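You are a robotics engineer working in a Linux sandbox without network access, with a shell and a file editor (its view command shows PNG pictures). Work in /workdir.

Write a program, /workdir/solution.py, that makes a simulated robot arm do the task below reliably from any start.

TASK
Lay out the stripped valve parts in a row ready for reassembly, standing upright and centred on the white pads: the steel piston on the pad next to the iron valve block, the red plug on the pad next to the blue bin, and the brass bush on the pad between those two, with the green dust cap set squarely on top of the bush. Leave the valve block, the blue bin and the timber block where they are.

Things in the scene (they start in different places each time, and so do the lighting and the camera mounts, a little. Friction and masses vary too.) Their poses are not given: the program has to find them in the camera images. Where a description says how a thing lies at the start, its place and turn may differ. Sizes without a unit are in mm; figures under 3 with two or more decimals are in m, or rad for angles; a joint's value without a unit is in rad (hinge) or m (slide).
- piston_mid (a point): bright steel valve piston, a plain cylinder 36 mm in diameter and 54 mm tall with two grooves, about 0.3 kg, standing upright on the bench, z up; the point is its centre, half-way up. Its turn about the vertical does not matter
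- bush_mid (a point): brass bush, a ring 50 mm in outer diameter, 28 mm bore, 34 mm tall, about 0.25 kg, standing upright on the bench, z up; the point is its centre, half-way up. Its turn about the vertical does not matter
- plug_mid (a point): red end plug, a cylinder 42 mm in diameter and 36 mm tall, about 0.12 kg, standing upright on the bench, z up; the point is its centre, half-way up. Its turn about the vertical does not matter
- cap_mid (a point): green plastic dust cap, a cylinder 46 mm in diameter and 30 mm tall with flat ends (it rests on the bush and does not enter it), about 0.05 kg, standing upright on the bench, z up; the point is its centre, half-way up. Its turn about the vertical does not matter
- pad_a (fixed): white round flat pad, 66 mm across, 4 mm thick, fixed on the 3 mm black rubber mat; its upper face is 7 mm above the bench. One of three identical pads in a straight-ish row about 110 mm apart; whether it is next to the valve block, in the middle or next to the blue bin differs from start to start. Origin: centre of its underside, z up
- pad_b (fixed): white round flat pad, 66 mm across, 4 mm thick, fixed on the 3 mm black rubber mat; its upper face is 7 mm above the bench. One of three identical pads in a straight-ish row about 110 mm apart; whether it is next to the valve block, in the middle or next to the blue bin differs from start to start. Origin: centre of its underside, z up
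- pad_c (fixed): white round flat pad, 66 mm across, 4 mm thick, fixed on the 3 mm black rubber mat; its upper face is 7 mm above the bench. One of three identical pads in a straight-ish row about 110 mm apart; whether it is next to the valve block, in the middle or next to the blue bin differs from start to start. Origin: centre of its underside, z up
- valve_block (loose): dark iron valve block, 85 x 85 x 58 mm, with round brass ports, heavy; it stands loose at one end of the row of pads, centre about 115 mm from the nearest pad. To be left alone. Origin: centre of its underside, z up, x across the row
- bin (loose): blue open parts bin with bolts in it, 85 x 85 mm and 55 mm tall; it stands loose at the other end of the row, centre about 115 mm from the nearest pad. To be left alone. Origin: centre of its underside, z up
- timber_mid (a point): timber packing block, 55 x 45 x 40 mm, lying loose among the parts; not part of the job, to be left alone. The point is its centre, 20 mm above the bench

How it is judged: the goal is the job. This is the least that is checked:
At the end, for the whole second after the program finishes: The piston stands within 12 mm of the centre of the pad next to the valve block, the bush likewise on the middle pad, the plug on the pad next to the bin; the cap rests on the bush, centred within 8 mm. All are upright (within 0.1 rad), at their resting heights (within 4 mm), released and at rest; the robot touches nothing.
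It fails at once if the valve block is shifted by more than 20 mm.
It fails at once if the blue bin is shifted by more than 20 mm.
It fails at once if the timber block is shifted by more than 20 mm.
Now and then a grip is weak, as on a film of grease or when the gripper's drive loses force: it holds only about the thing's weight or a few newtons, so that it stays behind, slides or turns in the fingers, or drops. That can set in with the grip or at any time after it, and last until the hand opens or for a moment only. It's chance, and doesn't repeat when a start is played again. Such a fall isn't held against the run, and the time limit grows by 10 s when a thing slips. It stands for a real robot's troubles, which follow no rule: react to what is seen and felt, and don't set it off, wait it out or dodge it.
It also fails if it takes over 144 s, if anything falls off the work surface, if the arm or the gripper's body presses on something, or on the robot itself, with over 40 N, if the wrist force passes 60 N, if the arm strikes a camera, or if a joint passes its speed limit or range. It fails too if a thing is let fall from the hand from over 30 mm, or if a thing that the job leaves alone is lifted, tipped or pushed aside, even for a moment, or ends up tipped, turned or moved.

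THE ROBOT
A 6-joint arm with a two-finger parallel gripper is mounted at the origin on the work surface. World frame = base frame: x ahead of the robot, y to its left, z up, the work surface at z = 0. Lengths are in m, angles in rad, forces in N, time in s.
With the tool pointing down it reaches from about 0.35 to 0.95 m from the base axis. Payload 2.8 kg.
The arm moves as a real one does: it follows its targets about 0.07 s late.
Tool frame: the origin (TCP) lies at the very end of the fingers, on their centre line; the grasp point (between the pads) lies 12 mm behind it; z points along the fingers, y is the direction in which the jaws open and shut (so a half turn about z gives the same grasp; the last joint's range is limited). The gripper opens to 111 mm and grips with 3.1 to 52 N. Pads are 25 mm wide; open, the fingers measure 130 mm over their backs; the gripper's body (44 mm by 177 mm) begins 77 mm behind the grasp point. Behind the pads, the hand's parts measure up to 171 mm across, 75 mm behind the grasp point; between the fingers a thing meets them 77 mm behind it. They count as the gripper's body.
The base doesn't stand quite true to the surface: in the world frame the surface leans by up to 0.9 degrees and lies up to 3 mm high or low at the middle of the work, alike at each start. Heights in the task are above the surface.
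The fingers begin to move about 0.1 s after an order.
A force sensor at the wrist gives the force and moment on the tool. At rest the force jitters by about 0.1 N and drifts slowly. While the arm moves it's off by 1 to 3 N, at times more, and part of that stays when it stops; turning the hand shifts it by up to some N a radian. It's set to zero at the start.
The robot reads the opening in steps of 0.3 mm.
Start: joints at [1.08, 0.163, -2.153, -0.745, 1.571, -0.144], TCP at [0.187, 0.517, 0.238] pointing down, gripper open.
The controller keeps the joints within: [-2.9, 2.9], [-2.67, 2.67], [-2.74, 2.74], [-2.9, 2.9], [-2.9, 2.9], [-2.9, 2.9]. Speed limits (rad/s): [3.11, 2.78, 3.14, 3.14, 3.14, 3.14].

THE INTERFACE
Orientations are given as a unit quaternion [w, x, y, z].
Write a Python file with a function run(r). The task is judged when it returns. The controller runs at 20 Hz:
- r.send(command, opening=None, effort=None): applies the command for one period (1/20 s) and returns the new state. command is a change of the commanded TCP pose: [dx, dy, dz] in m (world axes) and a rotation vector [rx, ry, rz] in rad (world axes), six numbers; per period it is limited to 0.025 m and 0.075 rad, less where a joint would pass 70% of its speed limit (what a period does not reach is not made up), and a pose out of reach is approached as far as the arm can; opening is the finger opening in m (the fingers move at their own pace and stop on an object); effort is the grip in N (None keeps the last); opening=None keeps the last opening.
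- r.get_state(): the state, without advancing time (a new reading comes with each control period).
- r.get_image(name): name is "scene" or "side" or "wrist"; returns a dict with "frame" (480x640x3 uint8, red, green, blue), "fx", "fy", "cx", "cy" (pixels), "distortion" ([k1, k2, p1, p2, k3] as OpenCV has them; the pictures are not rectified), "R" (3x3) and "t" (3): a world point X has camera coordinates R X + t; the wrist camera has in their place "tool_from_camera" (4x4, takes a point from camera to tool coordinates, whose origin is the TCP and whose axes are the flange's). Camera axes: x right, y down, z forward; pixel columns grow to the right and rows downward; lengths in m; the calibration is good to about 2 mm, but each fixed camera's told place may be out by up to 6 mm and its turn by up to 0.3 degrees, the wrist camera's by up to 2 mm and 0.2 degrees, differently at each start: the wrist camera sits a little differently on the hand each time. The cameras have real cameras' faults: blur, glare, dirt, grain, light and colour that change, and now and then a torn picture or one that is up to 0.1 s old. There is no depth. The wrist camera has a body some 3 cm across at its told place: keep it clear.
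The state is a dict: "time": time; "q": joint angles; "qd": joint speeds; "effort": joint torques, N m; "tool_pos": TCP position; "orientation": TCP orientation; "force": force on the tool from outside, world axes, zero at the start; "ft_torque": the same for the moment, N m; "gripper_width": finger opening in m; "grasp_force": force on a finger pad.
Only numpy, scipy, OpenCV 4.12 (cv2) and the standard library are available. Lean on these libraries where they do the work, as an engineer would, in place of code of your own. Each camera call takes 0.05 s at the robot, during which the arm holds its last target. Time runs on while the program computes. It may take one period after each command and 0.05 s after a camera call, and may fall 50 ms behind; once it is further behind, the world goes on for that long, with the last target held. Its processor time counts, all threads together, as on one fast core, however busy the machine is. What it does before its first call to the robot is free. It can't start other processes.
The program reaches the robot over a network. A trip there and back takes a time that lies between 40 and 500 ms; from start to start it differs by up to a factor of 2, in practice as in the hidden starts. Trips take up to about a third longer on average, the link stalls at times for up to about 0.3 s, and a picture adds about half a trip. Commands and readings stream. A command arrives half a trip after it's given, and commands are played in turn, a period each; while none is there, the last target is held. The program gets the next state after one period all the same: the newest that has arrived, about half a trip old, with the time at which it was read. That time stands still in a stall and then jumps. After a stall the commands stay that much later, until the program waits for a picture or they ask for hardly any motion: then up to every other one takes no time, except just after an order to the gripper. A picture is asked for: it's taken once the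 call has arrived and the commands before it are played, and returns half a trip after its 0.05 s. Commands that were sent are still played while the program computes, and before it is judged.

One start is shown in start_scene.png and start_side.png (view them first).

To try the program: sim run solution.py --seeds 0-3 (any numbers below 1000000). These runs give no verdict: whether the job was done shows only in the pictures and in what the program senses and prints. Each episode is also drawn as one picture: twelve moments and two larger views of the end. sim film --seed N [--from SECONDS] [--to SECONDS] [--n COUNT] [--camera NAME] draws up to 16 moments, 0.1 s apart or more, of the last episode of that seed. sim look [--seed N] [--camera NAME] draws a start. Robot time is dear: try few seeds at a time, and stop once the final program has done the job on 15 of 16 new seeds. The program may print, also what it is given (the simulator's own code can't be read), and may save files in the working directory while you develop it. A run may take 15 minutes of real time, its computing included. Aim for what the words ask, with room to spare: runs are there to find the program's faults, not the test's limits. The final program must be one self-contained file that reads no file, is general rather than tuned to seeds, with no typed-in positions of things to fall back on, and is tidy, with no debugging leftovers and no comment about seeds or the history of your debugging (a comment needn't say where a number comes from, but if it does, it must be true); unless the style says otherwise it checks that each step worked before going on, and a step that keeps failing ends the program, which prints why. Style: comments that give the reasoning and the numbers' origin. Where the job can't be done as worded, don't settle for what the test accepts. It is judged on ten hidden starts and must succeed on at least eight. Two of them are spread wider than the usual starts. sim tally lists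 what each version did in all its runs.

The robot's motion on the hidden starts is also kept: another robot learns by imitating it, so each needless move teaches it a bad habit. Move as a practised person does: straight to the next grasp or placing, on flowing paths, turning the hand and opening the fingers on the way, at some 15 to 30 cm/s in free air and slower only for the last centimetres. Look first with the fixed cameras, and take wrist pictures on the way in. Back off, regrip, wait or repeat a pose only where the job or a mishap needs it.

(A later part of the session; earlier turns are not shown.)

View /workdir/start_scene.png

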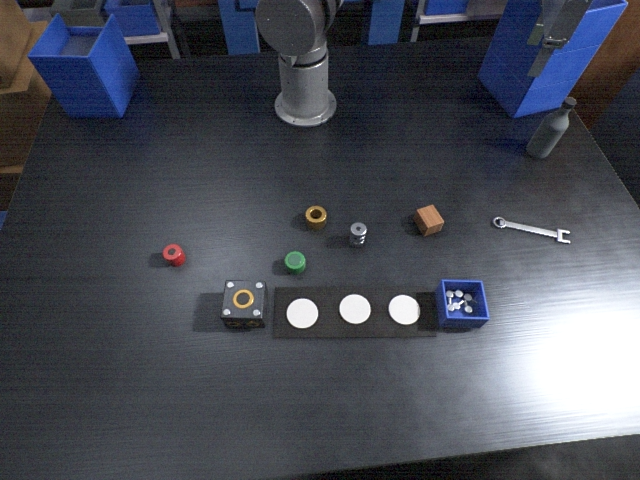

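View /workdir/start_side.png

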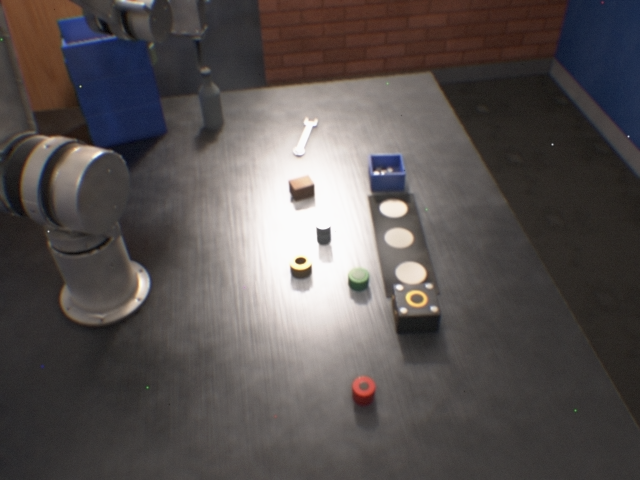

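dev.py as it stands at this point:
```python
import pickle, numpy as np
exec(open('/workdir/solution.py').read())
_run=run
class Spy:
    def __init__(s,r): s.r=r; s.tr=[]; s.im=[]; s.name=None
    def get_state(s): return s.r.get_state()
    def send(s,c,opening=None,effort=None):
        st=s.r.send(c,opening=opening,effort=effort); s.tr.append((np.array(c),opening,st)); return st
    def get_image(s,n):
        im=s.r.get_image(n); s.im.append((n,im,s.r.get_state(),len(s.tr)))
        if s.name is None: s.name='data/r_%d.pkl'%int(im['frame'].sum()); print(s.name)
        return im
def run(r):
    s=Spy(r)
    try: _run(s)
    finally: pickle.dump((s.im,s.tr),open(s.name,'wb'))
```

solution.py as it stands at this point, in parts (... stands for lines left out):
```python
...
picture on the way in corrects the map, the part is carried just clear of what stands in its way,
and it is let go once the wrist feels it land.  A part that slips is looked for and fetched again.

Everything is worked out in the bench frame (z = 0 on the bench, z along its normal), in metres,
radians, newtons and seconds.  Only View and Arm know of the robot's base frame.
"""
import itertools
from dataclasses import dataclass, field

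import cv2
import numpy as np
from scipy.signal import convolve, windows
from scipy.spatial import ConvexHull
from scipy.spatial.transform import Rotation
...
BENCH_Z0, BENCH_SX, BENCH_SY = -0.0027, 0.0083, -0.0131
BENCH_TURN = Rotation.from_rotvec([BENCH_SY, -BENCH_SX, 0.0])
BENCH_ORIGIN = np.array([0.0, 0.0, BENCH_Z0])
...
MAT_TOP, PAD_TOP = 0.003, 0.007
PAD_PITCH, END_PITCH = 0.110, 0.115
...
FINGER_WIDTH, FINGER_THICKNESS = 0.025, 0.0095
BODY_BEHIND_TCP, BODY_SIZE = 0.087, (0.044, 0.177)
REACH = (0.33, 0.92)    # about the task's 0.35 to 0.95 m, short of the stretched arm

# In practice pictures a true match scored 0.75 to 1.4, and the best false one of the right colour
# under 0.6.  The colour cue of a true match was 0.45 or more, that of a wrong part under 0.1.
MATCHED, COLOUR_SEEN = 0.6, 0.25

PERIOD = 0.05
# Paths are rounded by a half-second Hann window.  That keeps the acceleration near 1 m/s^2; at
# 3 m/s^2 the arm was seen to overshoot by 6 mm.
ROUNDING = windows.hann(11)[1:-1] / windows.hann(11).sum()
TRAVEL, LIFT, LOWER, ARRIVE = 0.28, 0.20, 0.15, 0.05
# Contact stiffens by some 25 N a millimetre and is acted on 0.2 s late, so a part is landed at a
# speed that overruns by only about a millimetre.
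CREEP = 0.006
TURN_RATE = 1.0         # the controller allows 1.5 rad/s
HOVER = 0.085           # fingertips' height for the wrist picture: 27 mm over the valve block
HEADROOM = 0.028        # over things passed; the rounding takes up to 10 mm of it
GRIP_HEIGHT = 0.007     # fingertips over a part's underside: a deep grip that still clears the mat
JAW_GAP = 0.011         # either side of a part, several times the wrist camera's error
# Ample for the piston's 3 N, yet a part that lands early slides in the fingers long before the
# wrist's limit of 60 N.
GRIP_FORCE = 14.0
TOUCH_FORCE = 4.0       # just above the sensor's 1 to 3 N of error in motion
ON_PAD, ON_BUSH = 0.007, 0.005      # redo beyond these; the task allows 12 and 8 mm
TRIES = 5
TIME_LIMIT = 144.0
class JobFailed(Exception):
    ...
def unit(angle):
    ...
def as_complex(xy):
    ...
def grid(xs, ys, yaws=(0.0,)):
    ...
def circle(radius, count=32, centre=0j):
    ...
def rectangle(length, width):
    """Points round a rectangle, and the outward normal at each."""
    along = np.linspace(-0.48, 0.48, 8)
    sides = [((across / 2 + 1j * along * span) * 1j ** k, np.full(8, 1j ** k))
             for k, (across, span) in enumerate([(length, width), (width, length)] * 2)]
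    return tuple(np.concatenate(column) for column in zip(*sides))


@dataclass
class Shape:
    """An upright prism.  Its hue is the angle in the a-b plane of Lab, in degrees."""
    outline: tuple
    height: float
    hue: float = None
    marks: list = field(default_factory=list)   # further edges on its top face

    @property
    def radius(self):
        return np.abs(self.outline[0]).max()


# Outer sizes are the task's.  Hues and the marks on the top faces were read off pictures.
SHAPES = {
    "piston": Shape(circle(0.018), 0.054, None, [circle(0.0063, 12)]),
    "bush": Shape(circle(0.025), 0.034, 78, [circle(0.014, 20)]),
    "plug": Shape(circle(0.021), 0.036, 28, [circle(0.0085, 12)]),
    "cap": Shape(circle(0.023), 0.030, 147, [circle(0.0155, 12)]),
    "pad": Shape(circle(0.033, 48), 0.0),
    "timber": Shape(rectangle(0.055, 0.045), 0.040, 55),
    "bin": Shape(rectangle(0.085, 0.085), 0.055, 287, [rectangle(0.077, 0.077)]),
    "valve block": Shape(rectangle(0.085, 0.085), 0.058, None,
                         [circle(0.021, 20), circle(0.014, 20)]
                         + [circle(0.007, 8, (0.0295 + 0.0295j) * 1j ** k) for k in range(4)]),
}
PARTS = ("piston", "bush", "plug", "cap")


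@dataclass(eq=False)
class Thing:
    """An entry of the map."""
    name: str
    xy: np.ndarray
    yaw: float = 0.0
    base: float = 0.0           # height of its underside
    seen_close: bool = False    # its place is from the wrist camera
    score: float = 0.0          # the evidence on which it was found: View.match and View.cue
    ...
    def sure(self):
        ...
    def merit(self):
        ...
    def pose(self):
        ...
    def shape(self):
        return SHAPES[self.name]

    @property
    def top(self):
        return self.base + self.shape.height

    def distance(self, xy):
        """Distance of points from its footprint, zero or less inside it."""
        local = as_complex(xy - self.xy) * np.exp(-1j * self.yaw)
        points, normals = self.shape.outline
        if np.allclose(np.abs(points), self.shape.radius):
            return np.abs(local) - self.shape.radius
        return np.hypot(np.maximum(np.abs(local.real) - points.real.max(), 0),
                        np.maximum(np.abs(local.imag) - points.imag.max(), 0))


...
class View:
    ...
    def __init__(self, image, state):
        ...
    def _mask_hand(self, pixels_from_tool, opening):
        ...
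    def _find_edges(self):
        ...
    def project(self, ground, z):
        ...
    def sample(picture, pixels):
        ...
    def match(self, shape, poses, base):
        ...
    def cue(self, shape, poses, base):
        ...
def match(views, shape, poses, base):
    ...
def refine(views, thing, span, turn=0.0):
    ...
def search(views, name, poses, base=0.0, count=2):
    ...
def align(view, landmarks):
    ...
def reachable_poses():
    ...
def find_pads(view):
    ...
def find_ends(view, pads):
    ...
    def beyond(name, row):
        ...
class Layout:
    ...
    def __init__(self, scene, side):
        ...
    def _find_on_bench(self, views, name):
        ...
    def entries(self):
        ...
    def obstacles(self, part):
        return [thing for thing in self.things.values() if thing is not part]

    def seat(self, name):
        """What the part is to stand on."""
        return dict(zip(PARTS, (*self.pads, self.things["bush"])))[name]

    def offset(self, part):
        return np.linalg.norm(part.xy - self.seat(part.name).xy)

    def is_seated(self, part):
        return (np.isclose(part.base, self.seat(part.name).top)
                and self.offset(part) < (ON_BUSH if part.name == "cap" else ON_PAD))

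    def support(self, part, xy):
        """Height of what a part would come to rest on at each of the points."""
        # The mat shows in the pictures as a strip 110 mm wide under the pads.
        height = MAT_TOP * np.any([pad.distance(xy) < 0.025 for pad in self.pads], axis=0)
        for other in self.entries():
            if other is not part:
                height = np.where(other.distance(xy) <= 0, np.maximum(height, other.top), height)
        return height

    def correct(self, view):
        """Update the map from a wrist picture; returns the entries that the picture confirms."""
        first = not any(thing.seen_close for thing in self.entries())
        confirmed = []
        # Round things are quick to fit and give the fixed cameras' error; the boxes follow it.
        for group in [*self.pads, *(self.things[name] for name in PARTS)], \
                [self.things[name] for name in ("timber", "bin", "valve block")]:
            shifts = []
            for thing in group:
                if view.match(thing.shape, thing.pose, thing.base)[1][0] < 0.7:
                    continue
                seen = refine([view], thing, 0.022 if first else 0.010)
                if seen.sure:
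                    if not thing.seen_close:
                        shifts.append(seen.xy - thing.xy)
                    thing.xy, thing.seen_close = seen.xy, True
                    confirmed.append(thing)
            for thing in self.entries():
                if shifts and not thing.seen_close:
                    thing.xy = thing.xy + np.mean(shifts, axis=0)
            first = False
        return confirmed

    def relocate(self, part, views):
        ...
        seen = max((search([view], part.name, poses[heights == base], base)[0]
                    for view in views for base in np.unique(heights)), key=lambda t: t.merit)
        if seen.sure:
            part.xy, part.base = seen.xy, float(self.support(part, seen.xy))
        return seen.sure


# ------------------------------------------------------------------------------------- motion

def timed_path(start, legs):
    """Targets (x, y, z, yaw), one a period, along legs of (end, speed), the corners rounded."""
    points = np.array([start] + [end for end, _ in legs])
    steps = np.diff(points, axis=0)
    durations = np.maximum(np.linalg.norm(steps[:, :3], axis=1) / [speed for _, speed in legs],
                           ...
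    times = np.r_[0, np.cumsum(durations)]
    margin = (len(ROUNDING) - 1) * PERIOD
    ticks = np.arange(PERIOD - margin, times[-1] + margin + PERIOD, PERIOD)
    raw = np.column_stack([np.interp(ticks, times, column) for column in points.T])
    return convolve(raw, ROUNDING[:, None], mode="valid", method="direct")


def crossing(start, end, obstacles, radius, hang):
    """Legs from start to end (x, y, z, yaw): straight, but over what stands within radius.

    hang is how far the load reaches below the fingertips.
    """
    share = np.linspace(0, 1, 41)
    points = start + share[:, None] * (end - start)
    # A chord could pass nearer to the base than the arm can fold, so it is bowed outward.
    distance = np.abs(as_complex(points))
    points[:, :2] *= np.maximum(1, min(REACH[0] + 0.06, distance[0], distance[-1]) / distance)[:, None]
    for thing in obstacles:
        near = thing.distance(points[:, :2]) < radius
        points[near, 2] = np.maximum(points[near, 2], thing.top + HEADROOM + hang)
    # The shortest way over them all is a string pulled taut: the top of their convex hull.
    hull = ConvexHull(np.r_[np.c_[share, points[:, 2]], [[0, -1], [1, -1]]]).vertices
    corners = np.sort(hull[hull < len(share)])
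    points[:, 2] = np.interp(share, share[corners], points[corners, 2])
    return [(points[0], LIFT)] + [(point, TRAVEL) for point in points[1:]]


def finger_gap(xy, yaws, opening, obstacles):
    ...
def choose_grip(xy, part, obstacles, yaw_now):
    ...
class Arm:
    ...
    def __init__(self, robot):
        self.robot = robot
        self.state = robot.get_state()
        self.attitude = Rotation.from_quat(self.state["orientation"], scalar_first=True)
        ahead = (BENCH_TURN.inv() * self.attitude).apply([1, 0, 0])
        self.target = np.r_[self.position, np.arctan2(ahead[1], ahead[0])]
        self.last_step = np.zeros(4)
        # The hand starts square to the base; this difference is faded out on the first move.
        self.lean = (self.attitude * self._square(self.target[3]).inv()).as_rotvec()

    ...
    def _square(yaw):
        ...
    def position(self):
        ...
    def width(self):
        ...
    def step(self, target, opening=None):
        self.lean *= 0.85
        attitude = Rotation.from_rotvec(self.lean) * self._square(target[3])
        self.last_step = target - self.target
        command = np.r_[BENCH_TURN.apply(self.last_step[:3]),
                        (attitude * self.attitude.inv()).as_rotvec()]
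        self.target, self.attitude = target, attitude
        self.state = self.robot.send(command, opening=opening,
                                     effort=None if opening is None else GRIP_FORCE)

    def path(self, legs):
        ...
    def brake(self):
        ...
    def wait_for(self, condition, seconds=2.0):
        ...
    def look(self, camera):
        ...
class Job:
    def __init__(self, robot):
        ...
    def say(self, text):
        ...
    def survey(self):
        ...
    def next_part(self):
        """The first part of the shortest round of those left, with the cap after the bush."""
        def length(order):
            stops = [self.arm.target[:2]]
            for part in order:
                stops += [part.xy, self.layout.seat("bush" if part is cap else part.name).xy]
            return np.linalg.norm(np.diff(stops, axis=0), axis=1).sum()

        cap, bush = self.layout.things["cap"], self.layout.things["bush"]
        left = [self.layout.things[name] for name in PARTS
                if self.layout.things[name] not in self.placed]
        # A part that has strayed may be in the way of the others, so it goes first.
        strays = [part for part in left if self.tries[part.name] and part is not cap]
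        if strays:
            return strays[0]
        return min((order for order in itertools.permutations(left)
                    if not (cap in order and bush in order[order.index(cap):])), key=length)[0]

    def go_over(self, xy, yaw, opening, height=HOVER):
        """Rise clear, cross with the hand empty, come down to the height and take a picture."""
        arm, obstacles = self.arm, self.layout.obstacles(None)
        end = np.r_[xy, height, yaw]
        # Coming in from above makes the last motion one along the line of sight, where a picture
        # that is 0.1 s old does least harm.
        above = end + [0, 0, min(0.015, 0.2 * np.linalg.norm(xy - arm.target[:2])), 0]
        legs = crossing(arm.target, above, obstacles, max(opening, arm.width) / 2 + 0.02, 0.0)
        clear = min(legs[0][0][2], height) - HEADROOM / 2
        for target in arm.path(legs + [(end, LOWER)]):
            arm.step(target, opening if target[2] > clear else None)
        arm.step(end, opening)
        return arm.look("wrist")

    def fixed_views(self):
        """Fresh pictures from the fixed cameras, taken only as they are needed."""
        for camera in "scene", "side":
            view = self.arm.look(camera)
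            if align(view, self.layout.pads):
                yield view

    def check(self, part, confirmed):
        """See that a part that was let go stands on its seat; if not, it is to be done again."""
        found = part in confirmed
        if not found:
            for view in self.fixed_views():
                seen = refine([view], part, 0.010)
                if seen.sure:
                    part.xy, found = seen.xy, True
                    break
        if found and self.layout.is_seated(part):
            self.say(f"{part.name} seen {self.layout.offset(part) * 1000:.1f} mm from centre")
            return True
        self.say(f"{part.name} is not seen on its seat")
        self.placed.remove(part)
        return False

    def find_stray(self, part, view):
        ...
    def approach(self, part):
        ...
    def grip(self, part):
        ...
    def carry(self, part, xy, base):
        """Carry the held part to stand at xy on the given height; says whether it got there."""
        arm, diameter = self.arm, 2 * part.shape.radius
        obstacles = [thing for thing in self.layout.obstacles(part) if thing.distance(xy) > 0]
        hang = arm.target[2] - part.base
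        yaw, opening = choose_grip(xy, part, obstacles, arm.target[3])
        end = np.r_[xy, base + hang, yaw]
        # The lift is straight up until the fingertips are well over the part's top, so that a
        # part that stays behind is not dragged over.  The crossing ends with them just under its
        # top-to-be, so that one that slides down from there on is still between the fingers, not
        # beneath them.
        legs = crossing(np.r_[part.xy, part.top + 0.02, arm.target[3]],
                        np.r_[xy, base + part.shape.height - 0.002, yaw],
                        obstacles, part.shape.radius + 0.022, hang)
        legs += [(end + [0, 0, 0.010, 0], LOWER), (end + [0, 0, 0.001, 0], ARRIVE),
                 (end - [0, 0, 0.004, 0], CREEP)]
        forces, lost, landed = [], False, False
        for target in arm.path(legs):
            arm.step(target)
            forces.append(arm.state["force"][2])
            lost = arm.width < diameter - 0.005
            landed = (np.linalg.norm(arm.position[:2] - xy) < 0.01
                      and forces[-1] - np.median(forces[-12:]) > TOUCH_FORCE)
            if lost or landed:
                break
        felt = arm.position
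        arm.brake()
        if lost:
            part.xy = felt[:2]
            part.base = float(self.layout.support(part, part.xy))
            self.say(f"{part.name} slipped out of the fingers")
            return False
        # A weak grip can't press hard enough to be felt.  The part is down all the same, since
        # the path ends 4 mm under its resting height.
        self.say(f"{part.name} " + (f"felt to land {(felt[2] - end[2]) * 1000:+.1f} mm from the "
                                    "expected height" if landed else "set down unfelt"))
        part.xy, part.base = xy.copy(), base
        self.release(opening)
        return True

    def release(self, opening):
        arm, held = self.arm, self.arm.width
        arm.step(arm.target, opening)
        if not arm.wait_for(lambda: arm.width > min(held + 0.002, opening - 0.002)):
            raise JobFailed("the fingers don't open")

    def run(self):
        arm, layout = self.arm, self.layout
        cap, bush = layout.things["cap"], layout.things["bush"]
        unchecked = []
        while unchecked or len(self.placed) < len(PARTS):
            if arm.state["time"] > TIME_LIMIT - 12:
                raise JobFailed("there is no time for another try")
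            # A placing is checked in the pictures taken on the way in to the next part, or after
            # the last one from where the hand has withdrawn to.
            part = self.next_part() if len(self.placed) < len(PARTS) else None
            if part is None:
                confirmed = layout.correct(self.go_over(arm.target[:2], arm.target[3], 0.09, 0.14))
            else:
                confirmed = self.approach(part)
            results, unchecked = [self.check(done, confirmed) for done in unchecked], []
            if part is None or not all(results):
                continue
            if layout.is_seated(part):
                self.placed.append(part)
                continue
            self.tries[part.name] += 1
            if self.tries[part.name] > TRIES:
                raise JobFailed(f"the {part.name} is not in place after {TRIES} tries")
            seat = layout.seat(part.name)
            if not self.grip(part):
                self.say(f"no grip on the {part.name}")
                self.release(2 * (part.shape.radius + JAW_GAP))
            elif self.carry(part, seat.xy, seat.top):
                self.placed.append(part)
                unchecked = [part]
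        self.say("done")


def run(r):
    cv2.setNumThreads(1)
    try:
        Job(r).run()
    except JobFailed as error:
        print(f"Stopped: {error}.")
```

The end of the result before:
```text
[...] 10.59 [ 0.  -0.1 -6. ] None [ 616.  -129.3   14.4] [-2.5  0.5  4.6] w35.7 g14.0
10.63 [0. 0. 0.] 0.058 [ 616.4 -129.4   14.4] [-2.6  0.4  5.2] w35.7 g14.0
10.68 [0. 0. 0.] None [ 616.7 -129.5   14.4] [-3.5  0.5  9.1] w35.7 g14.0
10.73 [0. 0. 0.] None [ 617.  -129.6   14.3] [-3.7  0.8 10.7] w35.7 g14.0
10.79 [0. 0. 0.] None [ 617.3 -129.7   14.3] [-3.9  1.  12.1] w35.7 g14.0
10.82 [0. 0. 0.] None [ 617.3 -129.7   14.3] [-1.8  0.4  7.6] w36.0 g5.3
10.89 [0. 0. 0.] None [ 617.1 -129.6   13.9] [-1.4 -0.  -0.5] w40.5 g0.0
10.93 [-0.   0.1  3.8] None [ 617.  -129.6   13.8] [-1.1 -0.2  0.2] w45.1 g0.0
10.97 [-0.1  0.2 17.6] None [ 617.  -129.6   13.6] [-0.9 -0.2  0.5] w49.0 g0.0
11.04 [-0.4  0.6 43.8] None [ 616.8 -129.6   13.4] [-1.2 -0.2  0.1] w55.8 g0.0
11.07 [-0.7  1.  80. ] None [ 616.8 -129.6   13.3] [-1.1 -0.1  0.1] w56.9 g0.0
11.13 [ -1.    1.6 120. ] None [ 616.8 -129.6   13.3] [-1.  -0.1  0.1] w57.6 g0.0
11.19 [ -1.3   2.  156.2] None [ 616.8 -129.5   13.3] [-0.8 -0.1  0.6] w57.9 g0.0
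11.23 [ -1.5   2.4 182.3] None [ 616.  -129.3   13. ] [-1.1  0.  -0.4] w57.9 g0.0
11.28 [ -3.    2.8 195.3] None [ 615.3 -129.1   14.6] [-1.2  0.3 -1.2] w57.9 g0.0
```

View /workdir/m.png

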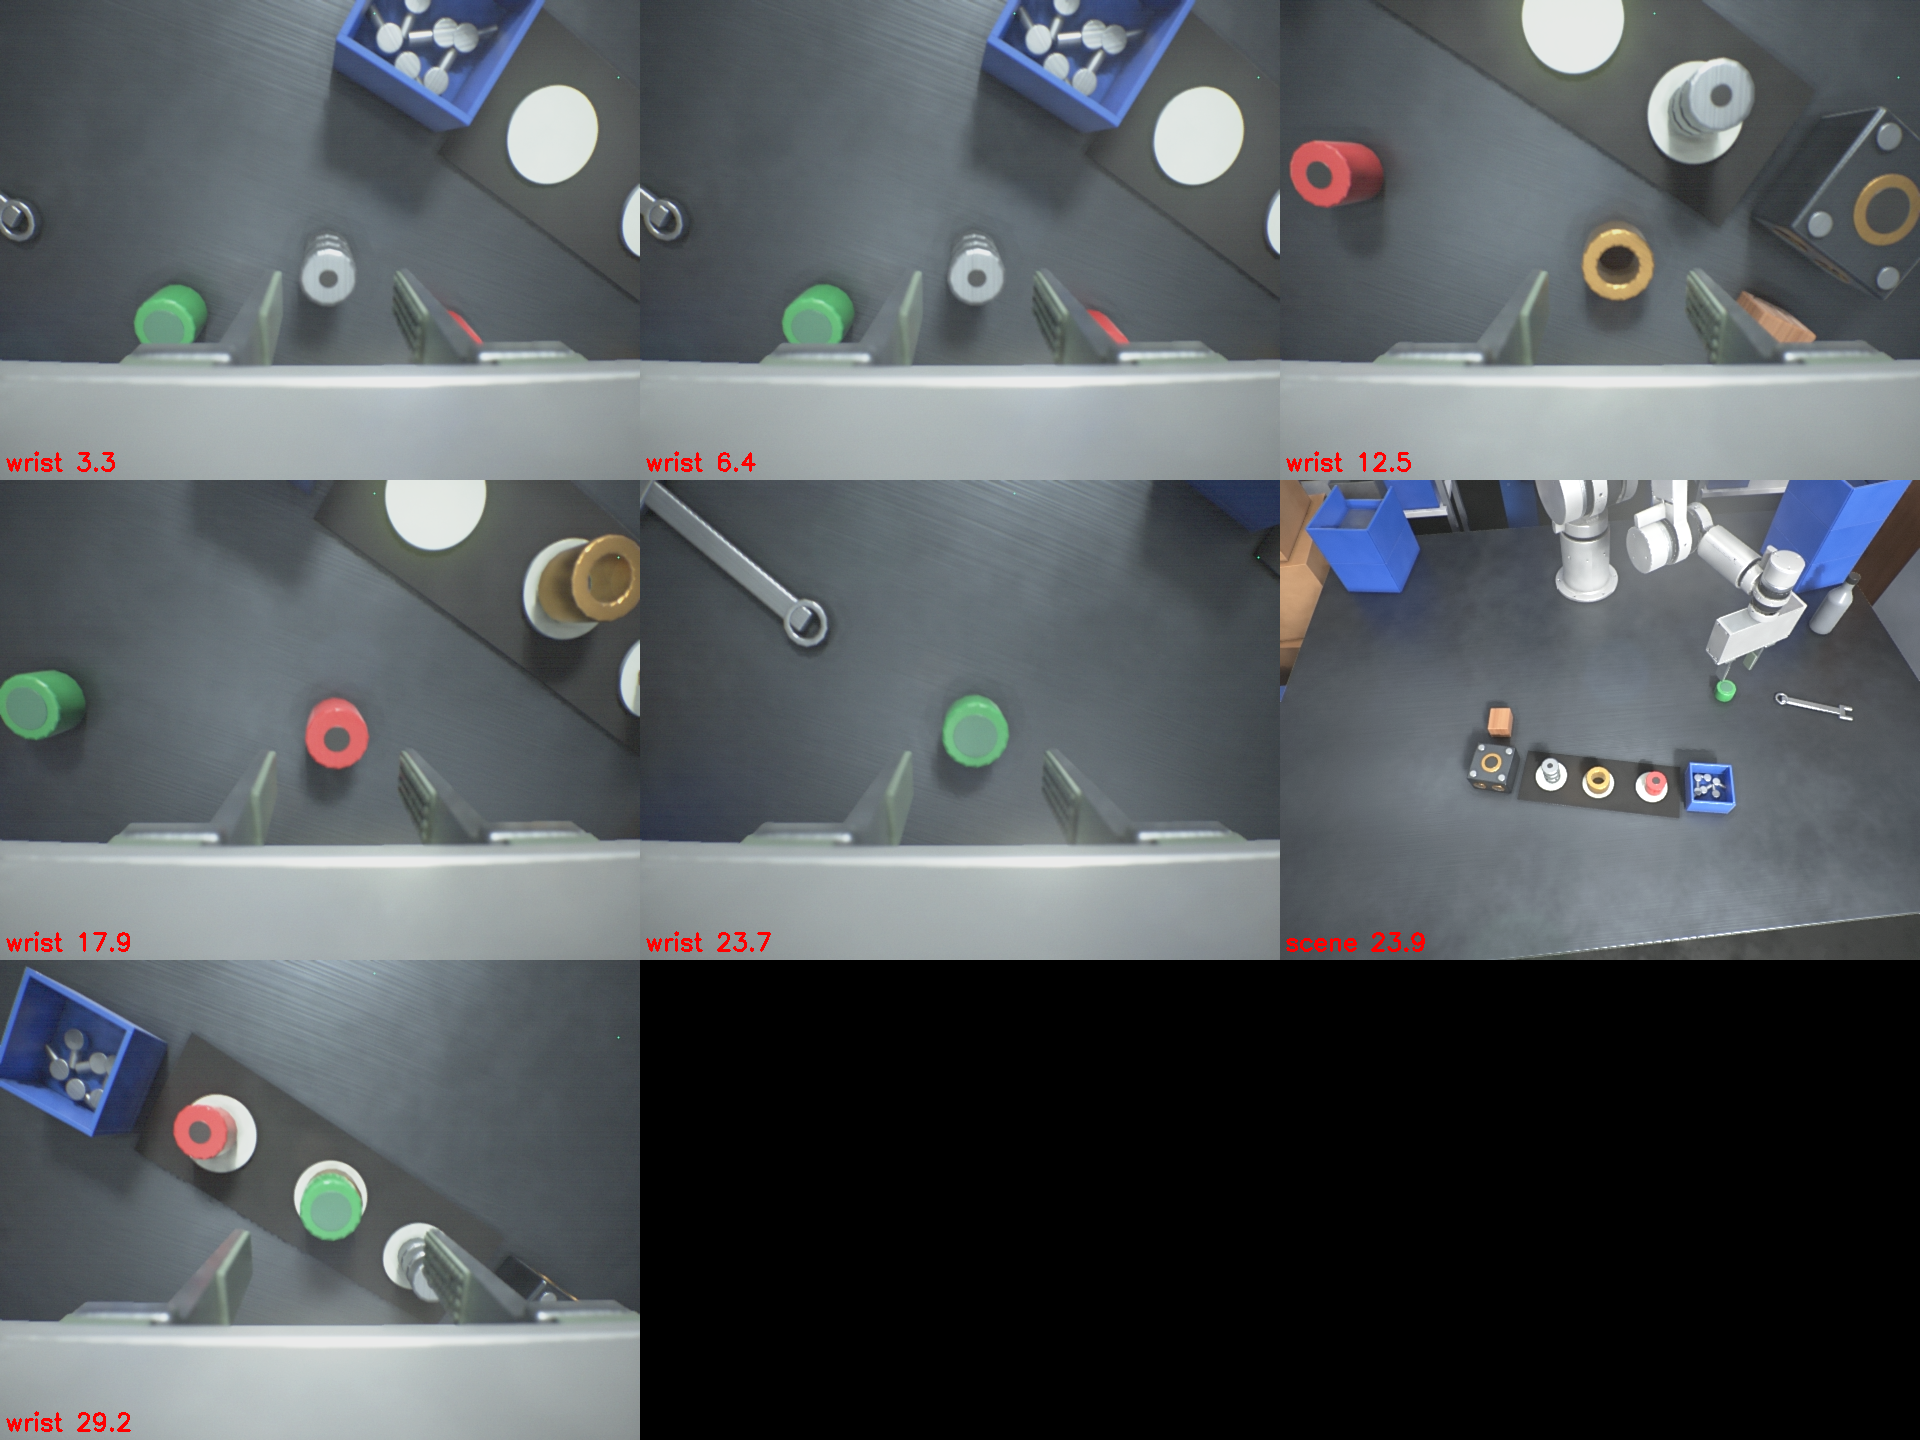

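```bash
cd /workdir; cat > an2.py <<'E'
import sys,pickle
from solution import *
np.set_printoptions(precision=1,suppress=True,linewidth=200)
ims,tr=pickle.load(open(sys.argv[1],'rb'))
L=Layout(View(*ims[0][1:3]),View(*ims[1][1:3]))
print('scene',*[(t.name,t.xy*1e3) for t in L.pads+[L.things[n] for n in PARTS]])
P=lambda s:BENCH_TURN.inv().apply(s['tool_pos']-BENCH_ORIGIN)*1e3
cmd=P(ims[0][2])+BENCH_TURN.inv().apply(np.cumsum([t[0][:3] for t in tr],0))*1e3
for i in range(1,len(tr)):
    if (tr[i][2]['grasp_force']>3)!=(tr[i-1][2]['grasp_force']>3): print('grip' if tr[i][2]['grasp_force']>3 else 'rel ','%.1f'%tr[i][2]['time'],P(tr[i][2]),P(tr[i][2])-cmd[i-1])
for n,im,s,k in ims[2:]:
    v=View(im,s); o=[]
    c=[Thing('pad',p.xy,0,PAD_TOP) for p in L.pads]+[L.things[q] for q in PARTS]+[Thing(q,p.xy,0,PAD_TOP) for q,p in zip(PARTS,L.pads)]+[Thing('cap',L.pads[1].xy,0,0.041)]
    for t in c:
        r=refine([v],t,0.018); vis=v.match(t.shape,r.pose,t.base)[1][0]
        if r.score>0.5 and vis>0.4 and r.cue>.1: o.append('%s%s s%.2f c%.2f v%.1f'%(t.name[:3],(r.xy-t.xy)*1e3,r.score,r.cue,vis))
    print(n,'%.1f'%s['time'],P(s)-cmd[k-1],' | '.join(o))
E
python3 an2.py data/r_98994579.pkl
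```

```text
Traceback (most recent call last):
  File "/workdir/an2.py", line 6, in <module>
    print('scene',*[(t.name,t.xy*1e3) for t in L.pads+[L.things[n] for n in PARTS]])
                                               ~~~~~~^~~~~~~~~~~~~~~~~~~~~~~~~~~~~
TypeError: can only concatenate tuple (not "list") to tuple
```

```bash
cd /workdir; sed -i 's/in L.pads+\[/in list(L.pads)+[/' an2.py; python3 an2.py data/r_98994579.pkl
```

```text
scene ('pad', array([ 622. , -131.7])) ('pad', array([648. , -33.5])) ('pad', array([668.3,  78. ])) ('piston', array([533.5, 197.7])) ('bush', array([ 510.8, -115.3])) ('plug', array([502. ,  87.5])) ('cap', array([449.1, 294.2]))
grip 4.7 [527.  201.3   7.8] [0.3 0.1 0.8]
rel  5.3 [532.3 202.1  60.6] [ -0.1  21.9 -10.2]
grip 7.8 [525.8 202.    7.4] [-0.1  0.6  0.4]
rel  10.9 [ 617.1 -129.6   13.9] [ 1.8 -0.9  2.4]
grip 13.9 [ 501.7 -114.1    7.3] [-0.4  0.6  0.3]
rel  16.1 [643.9 -33.5  14. ] [2.  0.1 2.6]
grip 19.2 [493.6  90.1   7.6] [-0.6  1.4  0.6]
rel  21.4 [663.7  83.   14.3] [1.9 0.3 2.6]
grip 25.3 [440.4 298.1   8.1] [-0.4  1.2  1.1]
rel  28.0 [646.  -30.1  48.5] [0.4 0.4 1.3]
wrist 3.3 [-0.5  0.3  0.1] pad[-4.   3.2] s1.38 c0.97 v1.0 | pis[-6.8  3.5] s0.83 c0.87 v1.0 | cap[-9.2  2. ] s1.08 c0.61 v0.8
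wrist 6.4 [-2.   1.  -0.7] pad[-6.5  4.8] s1.46 c0.97 v1.0 | pis[-7.5  4. ] s0.83 c0.88 v1.0 | cap[-9.7  1.2] s1.03 c0.62 v0.8
wrist 12.5 [0.9 0.9 0.2] pad[-8.3  1.5] s1.10 c0.77 v1.0 | bus[-8.8  0.8] s1.09 c0.94 v1.0 | plu[-10.3   1.2] s1.17 c0.97 v0.9 | pis[-5.7  3.7] s0.95 c0.49 v1.0
wrist 17.9 [ 0.2  0.7 -0.4] pad[-6.   3.5] s0.87 c0.16 v1.0 | plu[-8.   1.2] s1.25 c0.99 v1.0 | cap[-10.8   2.5] s1.02 c0.61 v0.8 | bus[-2.5  3. ] s1.02 c0.75 v0.7
wrist 23.7 [ 0.6 -0.6 -0.6] cap[-8.3  2.8] s1.20 c0.93 v1.0
scene 23.9 [-0.  -0.  -0.7] pad[0.5 0. ] s1.29 c0.44 v1.0 | pad[0. 0.] s1.33 c0.88 v1.0 | pad[0.  0.3] s1.30 c0.84 v1.0 | cap[-0.3 -0.5] s0.97 c0.96 v1.0 | pis[1.2 2.3] s1.06 c0.89 v1.0 | bus[2.3 0.3] s0.95 c0.73 v1.0 | plu[0.  4.5] s1.01 c0.97 v1.0
wrist 29.2 [-0.2 -0.6  1.2] pad[-6.   1.7] s1.16 c0.85 v1.0 | pad[-7.7  2. ] s1.11 c0.46 v1.0 | plu[-6.3  6.9] s1.17 c0.99 v1.0 | cap[-2.3  5.2] s1.08 c0.96 v1.0
```

```bash
cd /workdir; cat > ed.py <<'E'
def edit(pairs):
    s=open('solution.py').read()
    for a,b in pairs:
        if isinstance(a,tuple):
            i=s.index(a[0]); j=s.index(a[1],i); s=s[:i]+b+s[j:]
        else:
            assert s.count(a)==1,(s.count(a),a); s=s.replace(a,b)
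    open('solution.py','w').write(s)
E
python3 - <<'E'
from ed import edit
edit([
("import dataclass, field","import dataclass, field, replace"),
('''    "plug": Shape''','''    "capped bush": Shape(circle(0.025), 0.034, 78),
    "plug": Shape'''),
('''    seen_close: bool = False    # its place is from the wrist camera
''','''    seen_close: bool = False    # its place no longer rests on the fixed cameras alone
    error: float = 0.003        # how far out its place is likely to be
'''),
('''    def distance(self, xy):''','''    def observe(self, xy, error):
        """Blend in a sighting, weighted by inverse variance; one far off means it has moved."""
        both = np.hypot(self.error, error)
        if np.linalg.norm(xy - self.xy) > 3 * both:
            self.xy, self.error = xy, error
        else:
            self.xy = self.xy + (self.error / both) ** 2 * (xy - self.xy)
            self.error = max(self.error * error / both, CLOSE_ERROR)
        self.seen_close = True

    def distance(self, xy):'''),
('''
PERIOD = 0.05''','''# The wrist camera places a thing under the hand to about 1 mm, and one 0.2 m away to about 3.5 mm.
CLOSE_ERROR, ERROR_PER_METRE = 0.001, 0.012

PERIOD = 0.05'''),
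(("    def offset(self, part):","    def support("),'''    def is_seated(self, part):
        seat = self.seat(part.name)
        return (np.isclose(part.base, seat.top)
                and np.linalg.norm(part.xy - seat.xy) < (ON_BUSH if part.name == "cap" else ON_PAD))

    def is_capped(self):
        cap, bush = self.things["cap"], self.things["bush"]
        return cap.base > bush.top - 0.01 and bush.distance(cap.xy) < 0.01

'''),
(("    def correct(self, view):","# ------------------------------------------------------------------------------------- motion"),
'''    def correct(self, view, hand):
        """Update the map from a wrist picture taken at hand (x, y); returns what it shows."""
        # Until the first such picture, the whole map may be out by the scene camera's error.
        span = 0.010 if any(thing.seen_close for thing in self.entries()) else 0.022
        sightings = {}
        for thing in (*self.pads, *(self.things[name] for name in PARTS)):
            if view.match(thing.shape, thing.pose, thing.base)[1][0] > 0.7:
                seen = refine([view], thing, span)
                if seen.sure:
                    sightings[thing] = seen
        # That error is nearly the same everywhere, so what is seen corrects what is not.
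        shifts = [seen.xy - thing.xy for thing, seen in sightings.items() if not thing.seen_close]
        for thing in self.entries():
            if shifts and not thing.seen_close:
                thing.xy = thing.xy + np.mean(shifts, axis=0)
        for thing, seen in sightings.items():
            thing.observe(seen.xy, CLOSE_ERROR + ERROR_PER_METRE * np.linalg.norm(seen.xy - hand))
        return sightings

    def relocate(self, part, view):
        """Look for a part that has strayed, on whatever it may have landed; says if it is found."""
        poses = reachable_poses()
        poses = poses[self.things["bin"].distance(poses[:, :2]) > 0]
        heights = self.support(part, poses[:, :2])
        seen = max((search([view], part.name, poses[heights == base], base)[0]
                    for base in np.unique(heights)), key=lambda thing: thing.merit)
        if seen.sure:
            self.strayed(part, seen.xy)
        return seen.sure

    def strayed(self, part, xy):
        """Note that a part has got to about xy by itself, so that the next sighting overrules."""
        part.xy, part.base = xy, float(self.support(part, xy))
        part.seen_close, part.error = True, 0.02


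'''),
('''def crossing(start, end, obstacles, radius, hang):
    """Legs from start to end (x, y, z, yaw): straight, but over what stands within radius.

    hang is how far the load reaches below the fingertips.
    """''','''def crossing(start, end, obstacles, radius, headroom):
    """Legs from start to end (x, y, z, yaw): straight, but over what stands within radius."""'''),
("thing.top + HEADROOM + hang)","thing.top + headroom)"),
("max(opening, arm.width) / 2 + 0.02, 0.0)","max(opening, arm.width) / 2 + 0.02, HEADROOM)"),
(("    def check(self, part, confirmed):","    def grip("),'''    def check(self, part, sightings):
        """See that a part that was let go stands on its seat; if not, it is to be done again."""
        capped = part.name == "bush" and self.layout.is_capped()
        seen = None if capped else sightings.get(part)
        if seen is None:
            model = replace(part, name="capped bush") if capped else part
            fits = (refine([view], model, 0.014) for view in self.fixed_views())
            seen = next((fit for fit in fits if fit.sure), None)
        if seen is not None and self.layout.is_seated(replace(part, xy=seen.xy)):
            offset = np.linalg.norm(seen.xy - self.layout.seat(part.name).xy)
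            self.say(f"{part.name} seen in place, {offset * 1000:.1f} mm off centre")
            return True
        self.say(f"{part.name} is not seen in place")
        self.layout.strayed(part, part.xy if seen is None else seen.xy)
        self.placed.remove(part)
        return False

    def wider_views(self, part):
        """A second wrist picture, the fixed cameras, then all three with the hand higher up."""
        yield self.arm.look("wrist")
        yield from self.fixed_views()
        yield self.go_over(part.xy, self.arm.target[3], self.arm.width, 0.28)
        yield from self.fixed_views()

    def approach(self, part):
        """Hover over the part and fix its place from the wrist.  Returns what the picture shows."""
        arm, layout = self.arm, self.layout
        for _ in range(TRIES):
            yaw, opening = choose_grip(part.xy, part, layout.obstacles(part), arm.target[3])
            view = self.go_over(part.xy, yaw, opening, max(HOVER, part.top + HEADROOM))
            sightings = layout.correct(view, arm.target[:2])
            if part not in sightings and layout.relocate(part, view):
                sightings = layout.correct(view, arm.target[:2])
            if part in sightings:
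                if np.linalg.norm(part.xy - arm.target[:2]) < 0.03:
                    return sightings
            elif not any(layout.relocate(part, wider) for wider in self.wider_views(part)):
                raise JobFailed(f"the {part.name} is nowhere to be seen standing upright")
        raise JobFailed(f"the wrist camera can't get a fix on the {part.name}")

'''),
('''        # beneath them.
''','''        # beneath them.  The headroom is enough for a part that has slid down to the fingertips.
'''),
("obstacles, part.shape.radius + 0.022, hang)","obstacles, part.shape.radius + 0.022, part.shape.height + 0.005)"),
('''            part.xy = felt[:2]
            part.base = float(self.layout.support(part, part.xy))
''','''            self.layout.strayed(part, felt[:2])
'''),
('''        part.xy, part.base = xy.copy(), base
        self.release(opening)
''','''        self.release(opening)
        # The jaws centre the part, so the hand knows its place better than any camera.
        part.xy, part.base, part.error = arm.position[:2], base, CLOSE_ERROR
'''),
('''        # A part that has strayed may''','''        if bush in left and self.layout.is_capped():
            return cap
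        # A part that has strayed may'''),
(("    def run(self):","def run(r)"),'''    def move(self, part):
        """Take the part under the hand to its seat.  Returns the parts that then need a check."""
        layout = self.layout
        cap, bush = layout.things["cap"], layout.things["bush"]
        self.tries[part.name] += 1
        if self.tries[part.name] > TRIES:
            raise JobFailed(f"the {part.name} is not in place after {TRIES} tries")
        if part in self.placed:
            self.placed.remove(part)
        if not self.grip(part):
            self.say(f"no grip on the {part.name}")
            self.release(2 * (part.shape.radius + JAW_GAP))
            layout.strayed(part, part.xy)
            return []
        if part is cap and bush not in self.placed:
            # The bush has to be set right first, so the cap waits where it came from.
            self.carry(cap, self.cap_start, 0.0)
            return []
        seat, start = layout.seat(part.name), part.xy
        if self.carry(part, seat.xy, seat.top):
            self.placed.append(part)
            return [cap, bush] if part is cap else [part]
        # In falling, it may have knocked a part that was already in place.
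        return [done for done in self.placed if np.linalg.norm(done.xy - part.xy) < 0.12]

    def run(self):
        arm, layout = self.arm, self.layout
        unchecked = []
        while unchecked or len(self.placed) < len(PARTS):
            # A placing is checked in the pictures taken on the way in to the next part, or after
            # the last one from where the hand has withdrawn to.
            part = self.next_part() if len(self.placed) < len(PARTS) else None
            if part is None:
                view = self.go_over(arm.target[:2], arm.target[3], arm.opening, WITHDRAWN)
                sightings = layout.correct(view, arm.target[:2])
            else:
                sightings = self.approach(part)
            results, unchecked = [self.check(done, sightings) for done in unchecked], []
            if part is None or not all(results):
                continue
            if layout.is_seated(part) and (part.name != "cap" or layout.seat("cap") in self.placed):
                self.say(f"{part.name} is found to be in place")
                self.placed.append(part)
            elif arm.state["time"] > TIME_LIMIT - 10:
                raise JobFailed("there is no time for another try")
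            else:
                unchecked = self.move(part)
        self.say("done")


'''),
("        seat, start = layout.seat(part.name), part.xy\n","        seat = layout.seat(part.name)\n"),
("HEADROOM = 0.028 ","WITHDRAWN = 0.12        # and at the end, 50 mm over the cap\nHEADROOM = 0.028 "),
("        self.last_step = np.zeros(4)\n","        self.last_step, self.opening = np.zeros(4), self.width\n"),
("        self.target, self.attitude = target, attitude\n","        self.target, self.attitude = target, attitude\n        if opening is not None:\n            self.opening = opening\n"),
("self.arm.target[3], self.arm.width, 0.28)","self.arm.target[3], self.arm.opening, 0.28)"),
])
E
sim run dev.py --seeds 2-7
```

```text
seed 2: ran (38.62 s, 2.01 s of it while the program computed)
  peaks (forces smoothed over 0.04 s; joint_speed as a share of its limit): {'wrist_N': 14.21, 'joint_speed': 0.32}
  printed:
    data/r_69807761.pkl
      6.6 s  plug felt to land +1.2 mm from the expected height
      9.0 s  plug seen in place, 0.5 mm off centre
     12.4 s  bush felt to land +0.2 mm from the expected height
     15.0 s  bush seen in place, 4.2 mm off centre
     18.3 s  piston felt to land +1.3 mm from the expected height
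     21.2 s  piston seen in place, 2.0 mm off centre
     24.7 s  cap felt to land +0.8 mm from the expected height
     26.1 s  cap seen in place, 1.2 mm off centre
     26.7 s  bush is not seen in place
    Stopped: the bush is nowhere to be seen standing upright.
seed 3: ran (37.95 s, 2.12 s of it while the program computed)
  peaks (forces smoothed over 0.04 s; joint_speed as a share of its limit): {'wrist_N': 18.49, 'joint_speed': 0.29}
  printed:
    data/r_68258020.pkl
      7.2 s  bush felt to land +0.7 mm from the expected height
     10.0 s  bush seen in place, 2.6 mm off centre
     14.4 s  piston felt to land +0.9 mm from the expected height
     16.8 s  piston seen in place, 2.4 mm off centre
     20.5 s  plug felt to land +0.9 mm from the expected height
     23.1 s  plug seen in place, 0.8 mm off centre
     26.4 s  cap felt to land +1.2 mm from the expected height
     27.7 s  cap seen in place, 1.5 mm off centre
     28.2 s  bush is not seen in place
    Stopped: the wrist camera can't get a fix on the bush.
seed 4: ran (45.92 s, 3.76 s of it while the program computed)
  peaks (forces smoothed over 0.04 s; joint_speed as a share of its limit): {'wrist_N': 16.83, 'joint_speed': 0.35}
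  printed:
    data/r_103091667.pkl
      6.9 s  bush felt to land +2.6 mm from the expected height
      9.1 s  bush seen in place, 2.0 mm off centre
     12.5 s  plug felt to land +0.7 mm from the expected height
     14.4 s  plug seen in place, 3.7 mm off centre
     18.3 s  piston felt to land +0.3 mm from the expected height
     20.5 s  piston seen in place, 4.0 mm off centre
     24.1 s  cap felt to land +1.3 mm from the expected height
     25.4 s  cap seen in place, 2.9 mm off centre
     25.9 s  bush is not seen in place
    Stopped: the wrist camera can't get a fix on the bush.
seed 5: ran (33.7 s, 0.94 s of it while the program computed)
  peaks (forces smoothed over 0.04 s; joint_speed as a share of its limit): {'wrist_N': 12.8, 'joint_speed': 0.32}
  printed:
    data/r_108474528.pkl
      5.8 s  piston slipped out of the fingers
     10.4 s  piston felt to land +0.2 mm from the expected height
     12.4 s  piston seen in place, 1.4 mm off centre
     15.4 s  bush felt to land +0.5 mm from the expected height
     18.2 s  bush seen in place, 1.5 mm off centre
     22.5 s  plug felt to land +1.2 mm from the expected height
     24.3 s  plug seen in place, 3.1 mm off centre
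     27.3 s  cap felt to land +0.3 mm from the expected height
     28.5 s  cap seen in place, 1.5 mm off centre
     28.9 s  bush is not seen in place
    Stopped: there is no room for the fingers round the bush.
seed 6: ran (47.92 s, 4.5 s of it while the program computed)
  peaks (forces smoothed over 0.04 s; joint_speed as a share of its limit): {'wrist_N': 16.28, 'joint_speed': 0.25}
  printed:
    data/r_98297424.pkl
      6.9 s  bush felt to land +0.5 mm from the expected height
      9.1 s  bush seen in place, 2.6 mm off centre
     12.4 s  piston felt to land +0.9 mm from the expected height
     15.1 s  piston seen in place, 3.6 mm off centre
     19.3 s  plug felt to land +1.1 mm from the expected height
     22.2 s  plug seen in place, 3.6 mm off centre
     25.8 s  cap felt to land +0.7 mm from the expected height
     27.1 s  cap seen in place, 0.3 mm off centre
     27.5 s  bush is not seen in place
    Stopped: the wrist camera can't get a fix on the bush.
seed 7: ran (45.47 s, 3.87 s of it while the program computed)
  peaks (forces smoothed over 0.04 s; joint_speed as a share of its limit): {'wrist_N': 14.42, 'joint_speed': 0.25}
  printed:
    data/r_85761370.pkl
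      5.6 s  plug felt to land +1.1 mm from the expected height
      8.0 s  plug seen in place, 2.6 mm off centre
     10.8 s  piston felt to land +3.9 mm from the expected height
     13.8 s  piston seen in place, 1.7 mm off centre
     18.1 s  bush felt to land +0.9 mm from the expected height
     20.8 s  bush seen in place, 2.7 mm off centre
     24.6 s  cap felt to land +0.8 mm from the expected height
     25.8 s  cap seen in place, 1.4 mm off centre
     26.1 s  bush is not seen in place
    Stopped: the wrist camera can't get a fix on the bush.
seed 2 drawn, picture: /workdir/pics/film_30_2.png
seed 3 drawn, picture: /workdir/pics/film_30_3.png
seed 4 drawn, picture: /workdir/pics/film_30_4.png
seed 5 drawn, picture: /workdir/pics/film_30_5.png
seed 6 drawn, picture: /workdir/pics/film_30_6.png
seed 7 drawn, picture: /workdir/pics/film_30_7.png
6 run
```

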